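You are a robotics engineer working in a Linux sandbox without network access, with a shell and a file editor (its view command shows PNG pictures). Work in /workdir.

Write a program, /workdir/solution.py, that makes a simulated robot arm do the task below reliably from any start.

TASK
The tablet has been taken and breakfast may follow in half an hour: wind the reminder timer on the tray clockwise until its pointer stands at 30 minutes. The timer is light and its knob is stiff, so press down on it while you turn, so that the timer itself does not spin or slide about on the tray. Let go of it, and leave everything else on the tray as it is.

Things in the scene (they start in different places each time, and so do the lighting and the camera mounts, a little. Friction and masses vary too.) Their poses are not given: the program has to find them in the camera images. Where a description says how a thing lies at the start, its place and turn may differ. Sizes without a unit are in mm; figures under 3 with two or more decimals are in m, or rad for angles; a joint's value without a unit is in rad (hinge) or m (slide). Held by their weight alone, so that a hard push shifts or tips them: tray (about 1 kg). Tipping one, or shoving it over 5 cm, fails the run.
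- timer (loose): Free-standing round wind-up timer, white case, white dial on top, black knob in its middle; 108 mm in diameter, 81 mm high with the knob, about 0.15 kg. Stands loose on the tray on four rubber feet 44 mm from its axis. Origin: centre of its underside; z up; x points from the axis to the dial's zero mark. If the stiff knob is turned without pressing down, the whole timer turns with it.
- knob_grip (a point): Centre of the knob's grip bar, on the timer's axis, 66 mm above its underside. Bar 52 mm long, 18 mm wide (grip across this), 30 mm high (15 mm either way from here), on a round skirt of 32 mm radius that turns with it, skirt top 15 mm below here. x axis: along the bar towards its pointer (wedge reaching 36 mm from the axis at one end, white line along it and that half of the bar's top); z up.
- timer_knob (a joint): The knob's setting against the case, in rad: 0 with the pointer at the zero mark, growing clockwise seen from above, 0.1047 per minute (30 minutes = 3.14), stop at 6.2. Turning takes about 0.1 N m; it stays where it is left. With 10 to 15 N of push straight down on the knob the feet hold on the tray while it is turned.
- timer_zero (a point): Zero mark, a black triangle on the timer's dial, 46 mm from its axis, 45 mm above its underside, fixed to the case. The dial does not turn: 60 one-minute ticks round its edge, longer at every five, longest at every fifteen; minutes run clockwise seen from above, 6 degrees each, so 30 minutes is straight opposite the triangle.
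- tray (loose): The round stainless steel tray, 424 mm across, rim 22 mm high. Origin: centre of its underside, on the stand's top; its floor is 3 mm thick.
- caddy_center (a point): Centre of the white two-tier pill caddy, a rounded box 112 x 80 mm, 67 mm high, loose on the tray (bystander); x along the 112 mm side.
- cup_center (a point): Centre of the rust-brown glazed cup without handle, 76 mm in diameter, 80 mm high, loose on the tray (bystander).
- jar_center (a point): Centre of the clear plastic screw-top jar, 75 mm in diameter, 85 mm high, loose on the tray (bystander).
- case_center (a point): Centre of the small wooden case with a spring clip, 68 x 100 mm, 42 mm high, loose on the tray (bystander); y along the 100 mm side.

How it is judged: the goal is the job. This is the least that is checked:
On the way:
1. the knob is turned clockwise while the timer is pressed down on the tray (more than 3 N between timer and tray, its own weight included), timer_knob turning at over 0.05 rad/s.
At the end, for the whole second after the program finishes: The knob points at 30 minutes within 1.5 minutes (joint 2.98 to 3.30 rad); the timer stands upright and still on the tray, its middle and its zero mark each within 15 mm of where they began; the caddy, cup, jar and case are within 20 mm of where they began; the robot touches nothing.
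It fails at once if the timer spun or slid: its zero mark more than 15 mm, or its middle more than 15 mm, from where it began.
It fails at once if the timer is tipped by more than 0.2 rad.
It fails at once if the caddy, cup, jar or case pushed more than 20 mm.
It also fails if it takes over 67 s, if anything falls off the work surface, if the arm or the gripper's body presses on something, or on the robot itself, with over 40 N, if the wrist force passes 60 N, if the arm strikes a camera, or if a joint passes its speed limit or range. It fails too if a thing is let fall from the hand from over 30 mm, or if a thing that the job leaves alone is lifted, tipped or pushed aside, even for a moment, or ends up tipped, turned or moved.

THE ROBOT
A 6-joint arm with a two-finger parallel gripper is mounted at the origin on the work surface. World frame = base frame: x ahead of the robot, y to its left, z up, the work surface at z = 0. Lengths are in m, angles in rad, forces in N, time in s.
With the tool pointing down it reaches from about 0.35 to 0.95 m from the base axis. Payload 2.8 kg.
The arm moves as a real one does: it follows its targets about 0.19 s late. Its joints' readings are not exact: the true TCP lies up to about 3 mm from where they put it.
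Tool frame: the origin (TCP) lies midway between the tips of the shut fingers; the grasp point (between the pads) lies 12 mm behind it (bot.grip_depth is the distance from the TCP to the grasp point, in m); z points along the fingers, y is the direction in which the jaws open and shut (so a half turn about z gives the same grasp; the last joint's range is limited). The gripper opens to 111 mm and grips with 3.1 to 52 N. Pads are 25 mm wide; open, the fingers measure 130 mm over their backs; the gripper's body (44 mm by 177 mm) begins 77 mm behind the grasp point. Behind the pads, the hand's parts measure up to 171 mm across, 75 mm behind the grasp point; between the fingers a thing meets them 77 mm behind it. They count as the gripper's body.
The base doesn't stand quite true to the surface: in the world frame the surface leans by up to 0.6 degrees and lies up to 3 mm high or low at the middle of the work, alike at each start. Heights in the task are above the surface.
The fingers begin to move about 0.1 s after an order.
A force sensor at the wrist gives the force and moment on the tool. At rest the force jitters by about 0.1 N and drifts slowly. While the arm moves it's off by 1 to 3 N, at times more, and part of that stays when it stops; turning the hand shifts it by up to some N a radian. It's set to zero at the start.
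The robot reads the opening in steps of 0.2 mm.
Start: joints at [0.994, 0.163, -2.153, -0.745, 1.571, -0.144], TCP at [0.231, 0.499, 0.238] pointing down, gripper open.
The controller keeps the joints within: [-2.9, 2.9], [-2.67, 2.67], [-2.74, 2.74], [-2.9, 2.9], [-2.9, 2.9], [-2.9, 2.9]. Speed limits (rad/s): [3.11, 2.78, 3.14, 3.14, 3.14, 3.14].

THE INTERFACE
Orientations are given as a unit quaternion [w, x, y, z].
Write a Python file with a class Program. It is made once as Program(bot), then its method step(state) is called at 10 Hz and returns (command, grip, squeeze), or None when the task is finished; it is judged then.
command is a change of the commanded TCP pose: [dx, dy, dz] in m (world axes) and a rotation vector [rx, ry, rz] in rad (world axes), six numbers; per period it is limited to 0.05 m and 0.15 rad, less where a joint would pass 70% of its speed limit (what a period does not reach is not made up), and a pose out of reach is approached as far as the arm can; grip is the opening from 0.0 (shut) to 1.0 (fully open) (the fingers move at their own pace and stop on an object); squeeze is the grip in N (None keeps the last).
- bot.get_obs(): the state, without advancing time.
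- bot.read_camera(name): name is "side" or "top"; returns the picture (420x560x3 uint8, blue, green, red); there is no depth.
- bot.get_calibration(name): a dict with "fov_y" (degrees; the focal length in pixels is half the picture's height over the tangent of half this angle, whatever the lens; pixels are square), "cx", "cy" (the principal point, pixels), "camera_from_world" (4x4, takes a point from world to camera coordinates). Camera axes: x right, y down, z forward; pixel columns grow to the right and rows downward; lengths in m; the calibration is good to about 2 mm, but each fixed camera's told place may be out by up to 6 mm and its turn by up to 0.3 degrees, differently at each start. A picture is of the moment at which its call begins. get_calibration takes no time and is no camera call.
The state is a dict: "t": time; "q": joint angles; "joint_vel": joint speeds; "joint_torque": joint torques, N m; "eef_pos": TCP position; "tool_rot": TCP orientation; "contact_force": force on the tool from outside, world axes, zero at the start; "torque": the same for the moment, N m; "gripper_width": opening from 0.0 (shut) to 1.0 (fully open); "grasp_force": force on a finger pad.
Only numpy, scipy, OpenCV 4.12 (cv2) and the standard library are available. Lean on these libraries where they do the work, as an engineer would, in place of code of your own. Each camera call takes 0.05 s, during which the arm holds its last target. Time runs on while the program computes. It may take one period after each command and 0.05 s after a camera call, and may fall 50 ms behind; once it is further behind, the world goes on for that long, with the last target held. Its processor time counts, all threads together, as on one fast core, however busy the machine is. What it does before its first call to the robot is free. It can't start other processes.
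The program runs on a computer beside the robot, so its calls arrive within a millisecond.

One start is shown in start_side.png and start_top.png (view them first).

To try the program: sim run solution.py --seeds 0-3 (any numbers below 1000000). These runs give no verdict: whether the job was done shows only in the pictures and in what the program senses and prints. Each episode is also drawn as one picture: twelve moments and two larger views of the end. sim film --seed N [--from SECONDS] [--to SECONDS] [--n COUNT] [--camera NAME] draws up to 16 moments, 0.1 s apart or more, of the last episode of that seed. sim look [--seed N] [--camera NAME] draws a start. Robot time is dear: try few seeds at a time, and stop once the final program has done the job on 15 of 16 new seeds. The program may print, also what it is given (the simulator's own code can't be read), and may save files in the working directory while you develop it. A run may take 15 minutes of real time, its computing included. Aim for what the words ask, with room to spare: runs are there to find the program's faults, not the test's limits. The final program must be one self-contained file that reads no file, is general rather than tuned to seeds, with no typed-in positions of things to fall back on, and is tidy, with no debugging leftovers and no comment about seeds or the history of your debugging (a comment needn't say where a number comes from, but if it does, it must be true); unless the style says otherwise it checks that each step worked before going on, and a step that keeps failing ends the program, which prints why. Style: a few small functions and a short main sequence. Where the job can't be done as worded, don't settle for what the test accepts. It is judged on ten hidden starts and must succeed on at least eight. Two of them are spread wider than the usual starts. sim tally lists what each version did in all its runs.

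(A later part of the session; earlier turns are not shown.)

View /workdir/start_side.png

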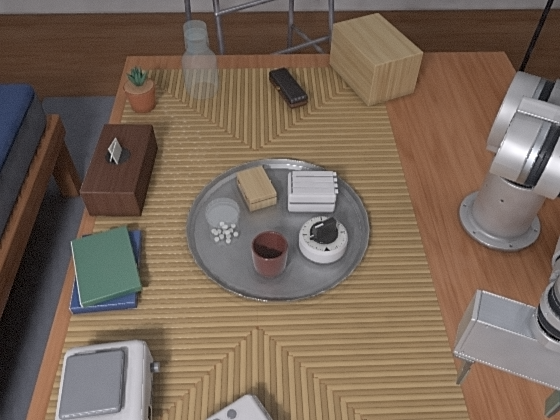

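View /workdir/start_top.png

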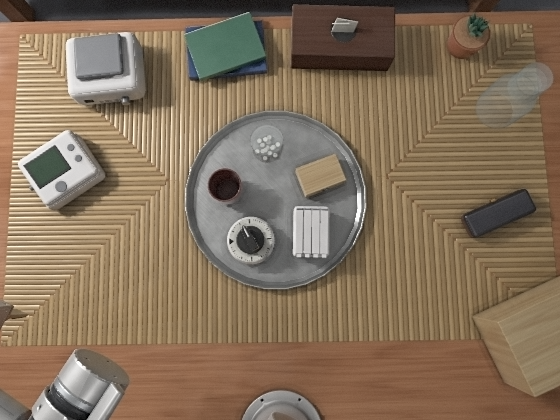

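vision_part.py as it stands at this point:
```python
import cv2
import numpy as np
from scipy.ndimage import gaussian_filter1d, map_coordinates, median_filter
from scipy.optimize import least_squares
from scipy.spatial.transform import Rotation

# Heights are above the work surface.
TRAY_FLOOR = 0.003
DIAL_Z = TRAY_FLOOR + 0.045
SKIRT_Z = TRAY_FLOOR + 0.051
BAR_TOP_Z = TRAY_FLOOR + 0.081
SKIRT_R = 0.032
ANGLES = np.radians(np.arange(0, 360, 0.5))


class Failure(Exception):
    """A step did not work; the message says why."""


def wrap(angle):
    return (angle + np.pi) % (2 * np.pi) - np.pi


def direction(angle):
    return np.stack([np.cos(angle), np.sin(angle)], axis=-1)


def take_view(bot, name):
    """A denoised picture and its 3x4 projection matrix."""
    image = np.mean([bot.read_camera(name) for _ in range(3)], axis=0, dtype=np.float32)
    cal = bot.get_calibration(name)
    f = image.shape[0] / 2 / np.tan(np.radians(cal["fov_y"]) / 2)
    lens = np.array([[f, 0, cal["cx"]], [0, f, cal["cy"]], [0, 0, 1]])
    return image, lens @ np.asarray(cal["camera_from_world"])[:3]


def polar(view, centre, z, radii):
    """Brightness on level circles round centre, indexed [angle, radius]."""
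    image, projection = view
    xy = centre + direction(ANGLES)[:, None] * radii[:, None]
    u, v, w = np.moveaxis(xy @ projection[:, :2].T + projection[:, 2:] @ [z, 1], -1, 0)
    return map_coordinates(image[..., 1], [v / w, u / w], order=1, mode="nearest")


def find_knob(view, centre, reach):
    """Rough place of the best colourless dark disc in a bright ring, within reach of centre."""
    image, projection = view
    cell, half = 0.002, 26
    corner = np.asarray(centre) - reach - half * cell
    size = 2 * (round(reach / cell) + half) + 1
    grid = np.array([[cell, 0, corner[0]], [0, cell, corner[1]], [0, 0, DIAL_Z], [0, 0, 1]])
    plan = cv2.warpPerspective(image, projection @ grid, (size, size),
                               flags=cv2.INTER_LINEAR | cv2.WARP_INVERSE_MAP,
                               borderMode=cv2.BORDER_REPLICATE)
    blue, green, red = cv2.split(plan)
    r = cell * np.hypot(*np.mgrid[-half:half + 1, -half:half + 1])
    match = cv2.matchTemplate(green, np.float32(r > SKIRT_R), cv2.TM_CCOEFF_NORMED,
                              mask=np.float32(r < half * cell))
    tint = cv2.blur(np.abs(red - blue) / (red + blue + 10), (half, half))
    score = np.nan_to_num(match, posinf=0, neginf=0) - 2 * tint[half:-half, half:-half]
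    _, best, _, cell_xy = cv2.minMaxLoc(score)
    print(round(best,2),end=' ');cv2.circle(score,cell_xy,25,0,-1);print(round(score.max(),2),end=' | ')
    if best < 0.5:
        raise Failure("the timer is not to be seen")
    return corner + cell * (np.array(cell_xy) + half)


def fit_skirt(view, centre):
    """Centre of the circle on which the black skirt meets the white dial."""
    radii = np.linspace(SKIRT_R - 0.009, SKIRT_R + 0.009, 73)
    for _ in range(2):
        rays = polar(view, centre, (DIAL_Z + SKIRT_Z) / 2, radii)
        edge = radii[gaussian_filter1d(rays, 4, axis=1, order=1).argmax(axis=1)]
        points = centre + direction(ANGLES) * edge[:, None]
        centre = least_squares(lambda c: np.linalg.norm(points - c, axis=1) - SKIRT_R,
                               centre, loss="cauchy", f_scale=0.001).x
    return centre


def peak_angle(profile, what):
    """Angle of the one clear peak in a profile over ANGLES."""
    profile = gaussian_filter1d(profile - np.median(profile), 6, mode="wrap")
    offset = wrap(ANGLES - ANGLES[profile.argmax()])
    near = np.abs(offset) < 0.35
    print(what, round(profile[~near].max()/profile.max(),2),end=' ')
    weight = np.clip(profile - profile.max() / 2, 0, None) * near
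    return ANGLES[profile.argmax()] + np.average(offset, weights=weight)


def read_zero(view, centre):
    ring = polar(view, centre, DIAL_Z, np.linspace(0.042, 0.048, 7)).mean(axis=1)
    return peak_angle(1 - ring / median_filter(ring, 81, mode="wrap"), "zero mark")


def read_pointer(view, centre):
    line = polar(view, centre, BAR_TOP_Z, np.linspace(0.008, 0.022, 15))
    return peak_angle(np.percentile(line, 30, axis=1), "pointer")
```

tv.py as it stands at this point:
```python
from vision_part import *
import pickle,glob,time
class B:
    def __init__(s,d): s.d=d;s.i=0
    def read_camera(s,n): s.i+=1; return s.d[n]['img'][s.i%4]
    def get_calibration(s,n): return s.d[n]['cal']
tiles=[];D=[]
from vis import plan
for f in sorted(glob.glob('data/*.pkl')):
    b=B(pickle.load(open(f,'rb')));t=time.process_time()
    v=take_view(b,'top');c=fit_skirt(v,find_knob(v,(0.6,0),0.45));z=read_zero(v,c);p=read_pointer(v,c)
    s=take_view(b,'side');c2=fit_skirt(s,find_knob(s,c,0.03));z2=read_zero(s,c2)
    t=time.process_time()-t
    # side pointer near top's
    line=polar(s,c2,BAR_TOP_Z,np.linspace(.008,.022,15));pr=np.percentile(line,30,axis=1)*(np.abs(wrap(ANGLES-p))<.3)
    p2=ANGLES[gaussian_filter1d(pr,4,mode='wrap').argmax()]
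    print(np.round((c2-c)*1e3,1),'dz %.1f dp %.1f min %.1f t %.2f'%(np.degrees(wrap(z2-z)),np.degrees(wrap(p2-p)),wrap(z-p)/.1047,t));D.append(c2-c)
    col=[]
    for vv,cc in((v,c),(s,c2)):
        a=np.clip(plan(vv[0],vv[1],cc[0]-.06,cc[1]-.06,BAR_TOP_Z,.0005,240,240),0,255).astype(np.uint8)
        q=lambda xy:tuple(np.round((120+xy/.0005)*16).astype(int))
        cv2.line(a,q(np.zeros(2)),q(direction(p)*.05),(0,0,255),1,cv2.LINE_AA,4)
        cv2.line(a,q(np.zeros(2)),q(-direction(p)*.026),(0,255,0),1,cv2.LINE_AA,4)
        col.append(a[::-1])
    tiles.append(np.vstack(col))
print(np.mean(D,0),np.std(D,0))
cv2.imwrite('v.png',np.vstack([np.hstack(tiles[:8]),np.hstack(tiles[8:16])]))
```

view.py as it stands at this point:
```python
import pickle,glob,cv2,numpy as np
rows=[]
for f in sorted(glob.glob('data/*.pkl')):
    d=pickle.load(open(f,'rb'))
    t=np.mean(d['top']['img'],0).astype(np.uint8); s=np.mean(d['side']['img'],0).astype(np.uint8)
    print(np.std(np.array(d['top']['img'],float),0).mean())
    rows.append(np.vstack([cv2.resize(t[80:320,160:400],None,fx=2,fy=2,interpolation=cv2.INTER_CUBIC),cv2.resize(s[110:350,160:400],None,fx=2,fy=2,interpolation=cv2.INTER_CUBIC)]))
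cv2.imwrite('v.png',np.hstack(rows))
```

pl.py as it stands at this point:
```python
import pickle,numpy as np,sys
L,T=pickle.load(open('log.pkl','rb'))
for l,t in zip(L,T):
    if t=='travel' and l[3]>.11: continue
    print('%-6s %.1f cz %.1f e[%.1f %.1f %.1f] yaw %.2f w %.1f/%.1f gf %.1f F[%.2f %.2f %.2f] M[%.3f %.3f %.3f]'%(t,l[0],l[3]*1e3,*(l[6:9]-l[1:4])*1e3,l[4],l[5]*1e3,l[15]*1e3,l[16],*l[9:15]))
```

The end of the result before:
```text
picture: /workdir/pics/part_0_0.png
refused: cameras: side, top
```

```bash
cd /workdir; cat > solution.py <<'E'
"""Wind the timer on the tray to 30 minutes, pressing down on its knob while turning.

The cameras give the dial's angles and the knob's rough place; light touches with the
fingers give its axis; force feedback keeps the push straight down during the turn.
Functions that move the arm are generators which yield one command per period.
"""
from collections import namedtuple

import cv2
import numpy as np
from scipy.ndimage import gaussian_filter1d, map_coordinates, median_filter
from scipy.optimize import least_squares
from scipy.spatial.transform import Rotation

# The timer; heights are above the work surface.
TRAY_FLOOR = 0.003
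DIAL_Z = TRAY_FLOOR + 0.045
SKIRT_Z = TRAY_FLOOR + 0.051
BAR_TOP_Z = TRAY_FLOOR + 0.081
SKIRT_R = 0.032
BAR_LENGTH, BAR_WIDTH = 0.052, 0.018
MINUTE = 2 * np.pi / 60
GOAL, GOAL_TOLERANCE = 30 * MINUTE, 0.8 * MINUTE

# The robot.
PERIOD = 0.1
MAX_OPENING = 0.111
WRIST_LIMIT = 2.8
REACH_MIDDLE, REACH_SPAN = (0.6, 0.0), 0.45

# The job; heights are those of the fingertips.
HOVER_Z = BAR_TOP_Z + 0.022
FEEL_Z = BAR_TOP_Z - 0.011      # beside the bar's ends, above the pointer wedge
GRIP_Z = SKIRT_Z + 0.007
CLEARANCE = 0.014               # between each finger and the bar on the way down
LIGHT_SQUEEZE, FIRM_SQUEEZE = 4.0, 25.0
PUSH, MIN_PUSH, MAX_FORCE = 13.0, 9.0, 35.0
LAST_START = 36.0               # a later pass would not end within the time allowed

ANGLES = np.radians(np.arange(0, 360, 0.5))
Dial = namedtuple("Dial", "centre pointer setting")


class Failure(Exception):
    """A step did not work; the message says why."""


def wrap(angle, lowest=-np.pi, span=2 * np.pi):
    return (angle - lowest) % span + lowest


def direction(angle):
    return np.stack([np.cos(angle), np.sin(angle)], axis=-1)


def ease(seconds):
    """Fractions from 0 to 1, one per period, with a soft start and stop."""
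    steps = max(4, int(np.ceil(seconds / PERIOD)))
    return (1 - np.cos(np.pi * np.arange(1, steps + 1) / steps)) / 2


# ---------------------------------------------------------------- seeing

def take_view(bot, name):
    """A denoised picture and its 3x4 projection matrix."""
    image = np.mean([bot.read_camera(name) for _ in range(3)], axis=0, dtype=np.float32)
    cal = bot.get_calibration(name)
    f = image.shape[0] / 2 / np.tan(np.radians(cal["fov_y"]) / 2)
    lens = np.array([[f, 0, cal["cx"]], [0, f, cal["cy"]], [0, 0, 1]])
    return image, lens @ np.asarray(cal["camera_from_world"])[:3]


def polar(view, centre, z, radii):
    """Brightness on level circles round centre, indexed [angle, radius]."""
    image, projection = view
    xy = centre + direction(ANGLES)[:, None] * radii[:, None]
    u, v, w = np.moveaxis(xy @ projection[:, :2].T + projection[:, 2:] @ [z, 1], -1, 0)
    return map_coordinates(image[..., 1], [v / w, u / w], order=1, mode="nearest")


def knob_candidates(view, centre, span):
    """Places within span of centre that show a colourless dark disc in a bright ring, best first."""
    image, projection = view
    cell, half = 0.002, 26
    corner = np.asarray(centre) - span - half * cell
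    size = 2 * (round(span / cell) + half) + 1
    grid = np.array([[cell, 0, corner[0]], [0, cell, corner[1]], [0, 0, DIAL_Z], [0, 0, 1]])
    blue, green, red = cv2.split(cv2.warpPerspective(
        image, projection @ grid, (size, size),
        flags=cv2.INTER_LINEAR | cv2.WARP_INVERSE_MAP, borderMode=cv2.BORDER_REPLICATE))
    r = cell * np.hypot(*np.mgrid[-half:half + 1, -half:half + 1])
    match = cv2.matchTemplate(green, np.float32(r > SKIRT_R), cv2.TM_CCOEFF_NORMED,
                              mask=np.float32(r < half * cell))
    tint = cv2.blur(np.abs(red - blue) / (red + blue + 10), (half, half))
    score = np.nan_to_num(match, posinf=0, neginf=0) - 2 * tint[half:-half, half:-half]
    while score.max() > 0.5:
        best = cv2.minMaxLoc(score)[3]
        cv2.circle(score, best, half, 0, cv2.FILLED)
        yield fit_skirt(view, corner + cell * (np.array(best) + half))


def fit_skirt(view, centre):
    """Centre of the circle on which the black skirt meets the white dial."""
    radii = np.linspace(SKIRT_R - 0.009, SKIRT_R + 0.009, 73)
    for _ in range(2):
        rays = polar(view, centre, (DIAL_Z + SKIRT_Z) / 2, radii)
        edge = radii[gaussian_filter1d(rays, 4, axis=1, order=1).argmax(axis=1)]
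        points = centre + direction(ANGLES) * edge[:, None]
        centre = least_squares(lambda c: np.linalg.norm(points - c, axis=1) - SKIRT_R,
                               centre, loss="cauchy", f_scale=0.001).x
    return centre


def peak_angle(contrast):
    """Angle of the one clear peak in a profile over ANGLES, or None."""
    contrast = gaussian_filter1d(contrast - np.median(contrast), 6, mode="wrap")
    height, angle = contrast.max(), ANGLES[contrast.argmax()]
    offset = wrap(ANGLES - angle)
    near = np.abs(offset) < 0.35
    if height < 0.25 or contrast[~near].max() > 0.8 * height:
        return None
    return angle + np.average(offset, weights=near * np.clip(contrast - height / 2, 0, None))


def read_marks(view, centre):
    """World angles of the black zero triangle and of the white line on the bar."""
    ring = polar(view, centre, DIAL_Z, np.linspace(0.042, 0.048, 7)).mean(axis=1) + 1
    line = polar(view, centre, BAR_TOP_Z, np.linspace(0.008, 0.022, 15))
    zero = peak_angle(-ring / median_filter(ring, 81, mode="wrap"))
    pointer = peak_angle(np.percentile(line, 30, axis=1) / np.median(ring))
    return zero, pointer


def read_dial(bot):
    """Read the dial from above; its place is the mean of what the two cameras see."""
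    for _ in range(3):
        top, side = take_view(bot, "top"), take_view(bot, "side")
        for centre in knob_candidates(top, REACH_MIDDLE, REACH_SPAN):
            zero, pointer = read_marks(top, centre)
            if zero is not None and pointer is not None:
                from_side = next(knob_candidates(side, centre, 0.024), centre)
                return Dial((centre + from_side) / 2, pointer, wrap(zero - pointer, -np.pi / 2))
    raise Failure("no dial with a zero mark and a pointer is to be seen")


# ---------------------------------------------------------------- moving

class Arm:
    """The commanded pose of the downward-pointing hand, and the latest state."""

    def __init__(self, state):
        self.state = state
        self.opening, self.squeeze = MAX_OPENING, LIGHT_SQUEEZE
        self.pos = np.array(state["eef_pos"])
        self.rot = Rotation.from_quat(state["tool_rot"], scalar_first=True)
        self.yaw = self.rot.as_euler("xyz")[2]

    @property
    def gap(self):
        return self.state["gripper_width"] * MAX_OPENING

    def send(self, pos, yaw):
        rot = Rotation.from_euler("xz", [np.pi, yaw])
        command = np.r_[pos - self.pos, (rot * self.rot.inv()).as_rotvec()]
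        self.pos, self.yaw, self.rot = pos, yaw, rot
        self.state = yield command, self.opening / MAX_OPENING, self.squeeze

    def hold(self, periods):
        for _ in range(periods):
            yield from self.send(self.pos, self.yaw)

    def average(self, key, periods=4):
        """Mean of a sensor reading while the arm holds still."""
        readings = []
        for _ in range(periods):
            yield from self.hold(1)
            readings.append(self.state[key])
        return np.mean(readings, axis=0)

    def move(self, xy, z, yaw=None, speed=0.2):
        """Move on an arc round the base; without a yaw, the hand swings with the arm."""
        goal = np.r_[xy, z]
        start, end = (np.array([np.hypot(x, y), np.arctan2(y, x), h]) for x, y, h in (self.pos, goal))
        first_yaw = self.yaw
        turn = end[1] - start[1] if yaw is None else yaw - first_yaw
        for share in ease(max(np.linalg.norm(goal - self.pos) / speed, abs(turn) / 0.9)):
            radius, bearing, height = start + share * (end - start)
            yield from self.send(np.r_[radius * direction(bearing), height], first_yaw + share * turn)
        for _ in range(15):
            yield from self.hold(1)
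            if np.linalg.norm(self.state["eef_pos"] - goal) < 0.002:
                return
        raise Failure(f"the hand did not get to {goal.round(3)}")

    def open_to(self, opening):
        self.opening = opening
        for _ in range(15):
            yield from self.hold(1)
            if abs(self.gap - opening) < 0.002:
                return
        raise Failure("the fingers did not get to their opening")

    def yaw_along(self, axis, lowest):
        """Yaw along axis, either way, that puts the last joint within a half turn above lowest."""
        neutral = self.yaw + self.state["q"][5]
        return neutral - wrap(neutral - axis, lowest, np.pi)


def straddle(arm, centre, yaw, size, z):
    """Turn the hand above the knob and lower the fingers on either side of the bar."""
    arm.opening = size + 2 * CLEARANCE
    yield from arm.move(centre, HOVER_Z, yaw)
    yield from arm.open_to(arm.opening)
    yield from arm.move(centre, z, yaw, speed=0.04)
    if arm.state["grasp_force"] > 0.2:
        raise Failure("a finger landed on the knob")


def feel_offset(arm, size):
    """Close slowly until a finger touches the bar; return the bar's offset from the hand."""
    yield from arm.hold(2)
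    resting = yield from arm.average("torque")
    while arm.state["grasp_force"] < 0.2:
        if arm.gap < size - 0.004:
            raise Failure("the bar is not between the fingers")
        arm.opening -= 0.001
        yield from arm.hold(1)
    # The touching finger is pushed towards its own side, which shows as a moment at the wrist.
    side = np.sign((arm.state["torque"] - resting)[:2] @ direction(arm.yaw))
    return side * direction(arm.yaw + np.pi / 2) * max(arm.gap - size, 0) / 2


def centre_on_bar(arm, size):
    """Centre the hand on the bar in the jaws' direction, by touch; return the hand's place."""
    for _ in range(4):
        offset = yield from feel_offset(arm, size)
        centre = arm.state["eef_pos"][:2] + offset
        arm.opening = max(arm.gap, size + 0.004) + 0.002
        yield from arm.move(centre, arm.pos[2], arm.yaw)
        if np.linalg.norm(offset) < 0.0015:
            return centre
    raise Failure("the middle of the bar could not be felt")


def grip_bar(arm):
    """Close gently, then firmly."""
    arm.opening = BAR_WIDTH - 0.004
    yield from arm.hold(3)
    arm.opening, arm.squeeze = 0.0, FIRM_SQUEEZE
    yield from arm.hold(3)
    if abs(arm.gap - BAR_WIDTH) > 0.003 or arm.state["grasp_force"] < FIRM_SQUEEZE / 2:
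        raise Failure("the bar is not gripped")


def press(arm, resting, yaw):
    """Push down and give way to side forces until the push is firm, with the hand at yaw."""
    for _ in range(50):
        force = arm.state["contact_force"] - resting
        if np.linalg.norm(force) > MAX_FORCE:
            raise Failure("too much force on the knob")
        firm = force[2] > MIN_PUSH
        shift = np.clip(2e-5 * (force - [0, 0, PUSH]), -3e-4, 3e-4)
        yield from arm.send(arm.pos + shift, yaw if firm else arm.yaw)
        if firm:
            return
    raise Failure("the timer could not be pressed down")


def turn_knob(arm, angle):
    """Grip the bar, turn it clockwise by angle while pressing down, and let go."""
    resting = yield from arm.average("contact_force")
    yield from grip_bar(arm)
    first_yaw = arm.yaw
    for share in np.r_[np.zeros(8), ease(0.5 + abs(angle) / 0.5), np.ones(4)]:
        yield from press(arm, resting, first_yaw - share * angle)
    arm.squeeze = LIGHT_SQUEEZE
    yield from arm.open_to(BAR_WIDTH + 2 * CLEARANCE)


def wind(arm, dial):
    """Find the knob's axis and turn it to the goal, in two strokes if the wrist runs out."""
    bar, left = dial.pointer, GOAL - dial.setting
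    lowest = -WRIST_LIMIT + max(-left, 0)
    yield from straddle(arm, dial.centre, arm.yaw_along(bar, lowest) - np.pi / 2, BAR_LENGTH, FEEL_Z)
    centre = yield from centre_on_bar(arm, BAR_LENGTH)
    while abs(left) > 0.1 * MINUTE:
        yield from arm.move(centre, HOVER_Z, speed=0.06)
        yield from straddle(arm, centre, arm.yaw_along(bar, lowest), BAR_WIDTH, GRIP_Z)
        yield from centre_on_bar(arm, BAR_WIDTH)
        stroke = min(left, WRIST_LIMIT - arm.state["q"][5])
        yield from turn_knob(arm, stroke)
        bar, left, centre = bar - stroke, left - stroke, arm.pos[:2]


def job(bot):
    arm = Arm(bot.get_obs())
    home_xy, travel_z = arm.pos[:2], arm.pos[2]
    try:
        dial = read_dial(bot)
        while abs(dial.setting - GOAL) > GOAL_TOLERANCE:
            if arm.state["t"] > LAST_START:
                raise Failure(f"the timer reads {dial.setting / MINUTE:.1f} minutes and time is up")
            yield from arm.move(dial.centre, travel_z, speed=0.25)
            yield from wind(arm, dial)
            yield from arm.move(arm.pos[:2], travel_z, speed=0.15)
            yield from arm.move(home_xy, travel_z, speed=0.25)
            dial = read_dial(bot)
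        print(f"Done: the timer reads {dial.setting / MINUTE:.1f} minutes.")
    except Failure as failure:
        print(f"Stopped: {failure}.")
        yield from back_off(arm, travel_z)


def back_off(arm, z):
    """Let go and rise clear of the tray."""
    arm.opening = max(arm.opening, BAR_WIDTH + 2 * CLEARANCE)
    yield from arm.hold(5)
    start = arm.pos
    for share in ease(1.5):
        yield from arm.send(start + [0, 0, share * (z - start[2])], arm.yaw)
    yield from arm.hold(3)


class Program:
    def __init__(self, bot):
        self.job = job(bot)
        self.started = False

    def step(self, state):
        reply, self.started = state if self.started else None, True
        try:
            return self.job.send(reply)
        except StopIteration:
            return None
E
cat > dbg_tail.py <<'E'

# ---- development instrumentation
import pickle as _p, time as _t, sys as _s
_LOG=[];_TAG=[];_D=[];_IM=[]
_send=Arm.send
def send(s,pos,yaw):
    f=_s._getframe(1);names=[]
    while f and f.f_code.co_name!='step': names.append(f.f_code.co_name);f=f.f_back
    tag=[n for n in names if n not in('hold','average','job')]
    yield from _send(s,pos,yaw)
    st=s.state
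    _LOG.append(np.r_[st['t'],s.pos,s.yaw,s.opening,st['eef_pos'],st['contact_force'],st['torque'],st['gripper_width']*.111,st['grasp_force'],st['q'][5]]);_TAG.append('<'.join(t[:8] for t in tag[:2]))
Arm.send=send
_rd=read_dial
def read_dial(bot):
    d=_rd(bot);_D.append(d);_IM.append({n:(np.uint8(take_view(bot,n)[0]),bot.get_calibration(n)) for n in('top','side')});return d
_fo=feel_offset
def feel_offset(arm,size):
    o=yield from _fo(arm,size);print('feel %d t=%.1f gap %.1f'%(size*1e3,arm.state['t'],arm.gap*1e3),(o*1e3).round(1));return o
_tk=turn_knob
def turn_knob(arm,a):
    n=len(_LOG);q=arm.state['q'][5];p=arm.pos.copy();yield from _tk(arm,a);L=np.array(_LOG[n:]);m=np.r_[False,np.diff(L[:,4])!=0];F=L[m,9:12]-L[:4,9:12].mean(0)
    print('turn %.2f from q6 %.2f: Fz %.1f..%.1f lat max %.1f Mz %.2f hand shift'%(a,q,F[:,2].min(),F[:,2].max(),np.hypot(F[:,0],F[:,1]).max(),np.median(L[m,14])),((arm.pos-p)*1e3).round(1),'from vision',((p[:2]-_D[-1].centre)*1e3).round(1))
_job=job
def job(bot):
    yield from _job(bot)
    a,b=_D[0],_D[-1]
    print('at',a.centre.round(3),'settings',[round(float(d.setting/MINUTE),2) for d in _D],'moved mm',((b.centre-a.centre)*1e3).round(1),'spun deg %.1f'%np.degrees(wrap(b.pointer+b.setting-a.pointer-a.setting)))
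    _p.dump((_LOG,_TAG,_D,_IM),open('/workdir/logs/%.3f_%.3f.pkl'%tuple(a.centre),'wb'))
E
mkdir -p logs; sed -i "s/L,T=pickle.load(open('log.pkl','rb'))/L,T,_,_=pickle.load(open(sys.argv[1],'rb'))/; s/%-6s/%-17s/" pl.py
cat > tv2.py <<'E'
from solution import *
import pickle,glob,time
class B:
    def __init__(s,d): s.d=d;s.i=0
    def read_camera(s,n): s.i+=1; return s.d[n]['img'][s.i%4]
    def get_calibration(s,n): return s.d[n]['cal']
for f in sorted(glob.glob('data/*.pkl')):
    b=B(pickle.load(open(f,'rb')));d=read_dial(b);v=take_view(b,'top')
    print(d.centre.round(3),round(d.setting/MINUTE,1),[tuple(x is not None for x in read_marks(v,c)) for c in knob_candidates(v,REACH_MIDDLE,REACH_SPAN)])
E
python3 tv2.py; cat solution.py dbg_tail.py > dbg.py; sim run dbg.py --seeds 0-1; ls logs
```

```text
[0.601 0.033] 11.4 [(True, True)]
[0.517 0.118] 7.5 [(True, True), (False, False)]
[ 0.553 -0.213] 6.8 [(True, True)]
[ 0.637 -0.004] 3.1 [(True, True)]
[0.581 0.161] 10.9 [(True, True)]
[ 0.629 -0.235] 6.5 [(True, True), (False, False)]
[0.438 0.042] 6.8 [(True, True)]
[ 0.478 -0.113] 7.3 [(True, True)]
[0.538 0.177] 6.2 [(True, True)]
[ 0.498 -0.054] 4.7 [(True, True)]
[ 0.577 -0.093] 8.9 [(True, True), (False, False)]
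[ 0.603 -0.087] 5.3 [(True, True), (False, False)]
[0.517 0.05 ] 10.2 [(True, True), (True, False)]
[0.431 0.171] 8.1 [(True, True), (False, False)]
[ 0.529 -0.031] 10.3 [(True, True)]
[0.544 0.043] 8.2 [(True, True), (False, False), (True, False), (False, False)]
seed 0: ran (35.93 s, 0.12 s of it while the program computed)
  peaks (forces smoothed over 0.04 s; joint_speed as a share of its limit): {'wrist_N': 30.15, 'joint_speed': 0.43}
  printed:
    feel 52 t=8.5 gap 62.1 [-4.  -3.1]
    feel 52 t=11.2 gap 52.2 [-0.1 -0.1]
    feel 18 t=18.6 gap 25.2 [ 2.2 -2.9]
    feel 18 t=20.9 gap 17.9 [-0.  0.]
    turn 1.95 from q6 -0.73: Fz 8.0..29.7 lat max 9.0 Mz 0.10 hand shift [-2.6 -3.8  0.6] from vision [-1.4 -4.6]
    Done: the timer reads 29.7 minutes.
    at [0.601 0.033] settings [11.42, 29.72] moved mm [0.4 1.1] spun deg -0.8
seed 1: ran (37.22 s, 0.12 s of it while the program computed)
  peaks (forces smoothed over 0.04 s; joint_speed as a share of its limit): {'wrist_N': 20.54, 'joint_speed': 0.43}
  printed:
    feel 52 t=8.0 gap 63.2 [ 4.7 -3.1]
    feel 52 t=10.6 gap 52.4 [-0.2  0.1]
    feel 18 t=17.3 gap 31.2 [-3.6 -5.5]
    feel 18 t=20.4 gap 17.9 [-0. -0.]
    turn 2.35 from q6 -2.49: Fz 8.2..18.2 lat max 7.2 Mz 0.10 hand shift [ 1.6 -1.  -2.7] from vision [ 1.4 -6.4]
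    Done: the timer reads 29.6 minutes.
    at [0.517 0.118] settings [7.53, 29.59] moved mm [0.2 0.6] spun deg -0.6
seed 0 drawn, picture: /workdir/pics/film_19_0.png
seed 1 drawn, picture: /workdir/pics/film_19_1.png
2 run
0.517_0.118.pkl
0.601_0.033.pkl
```

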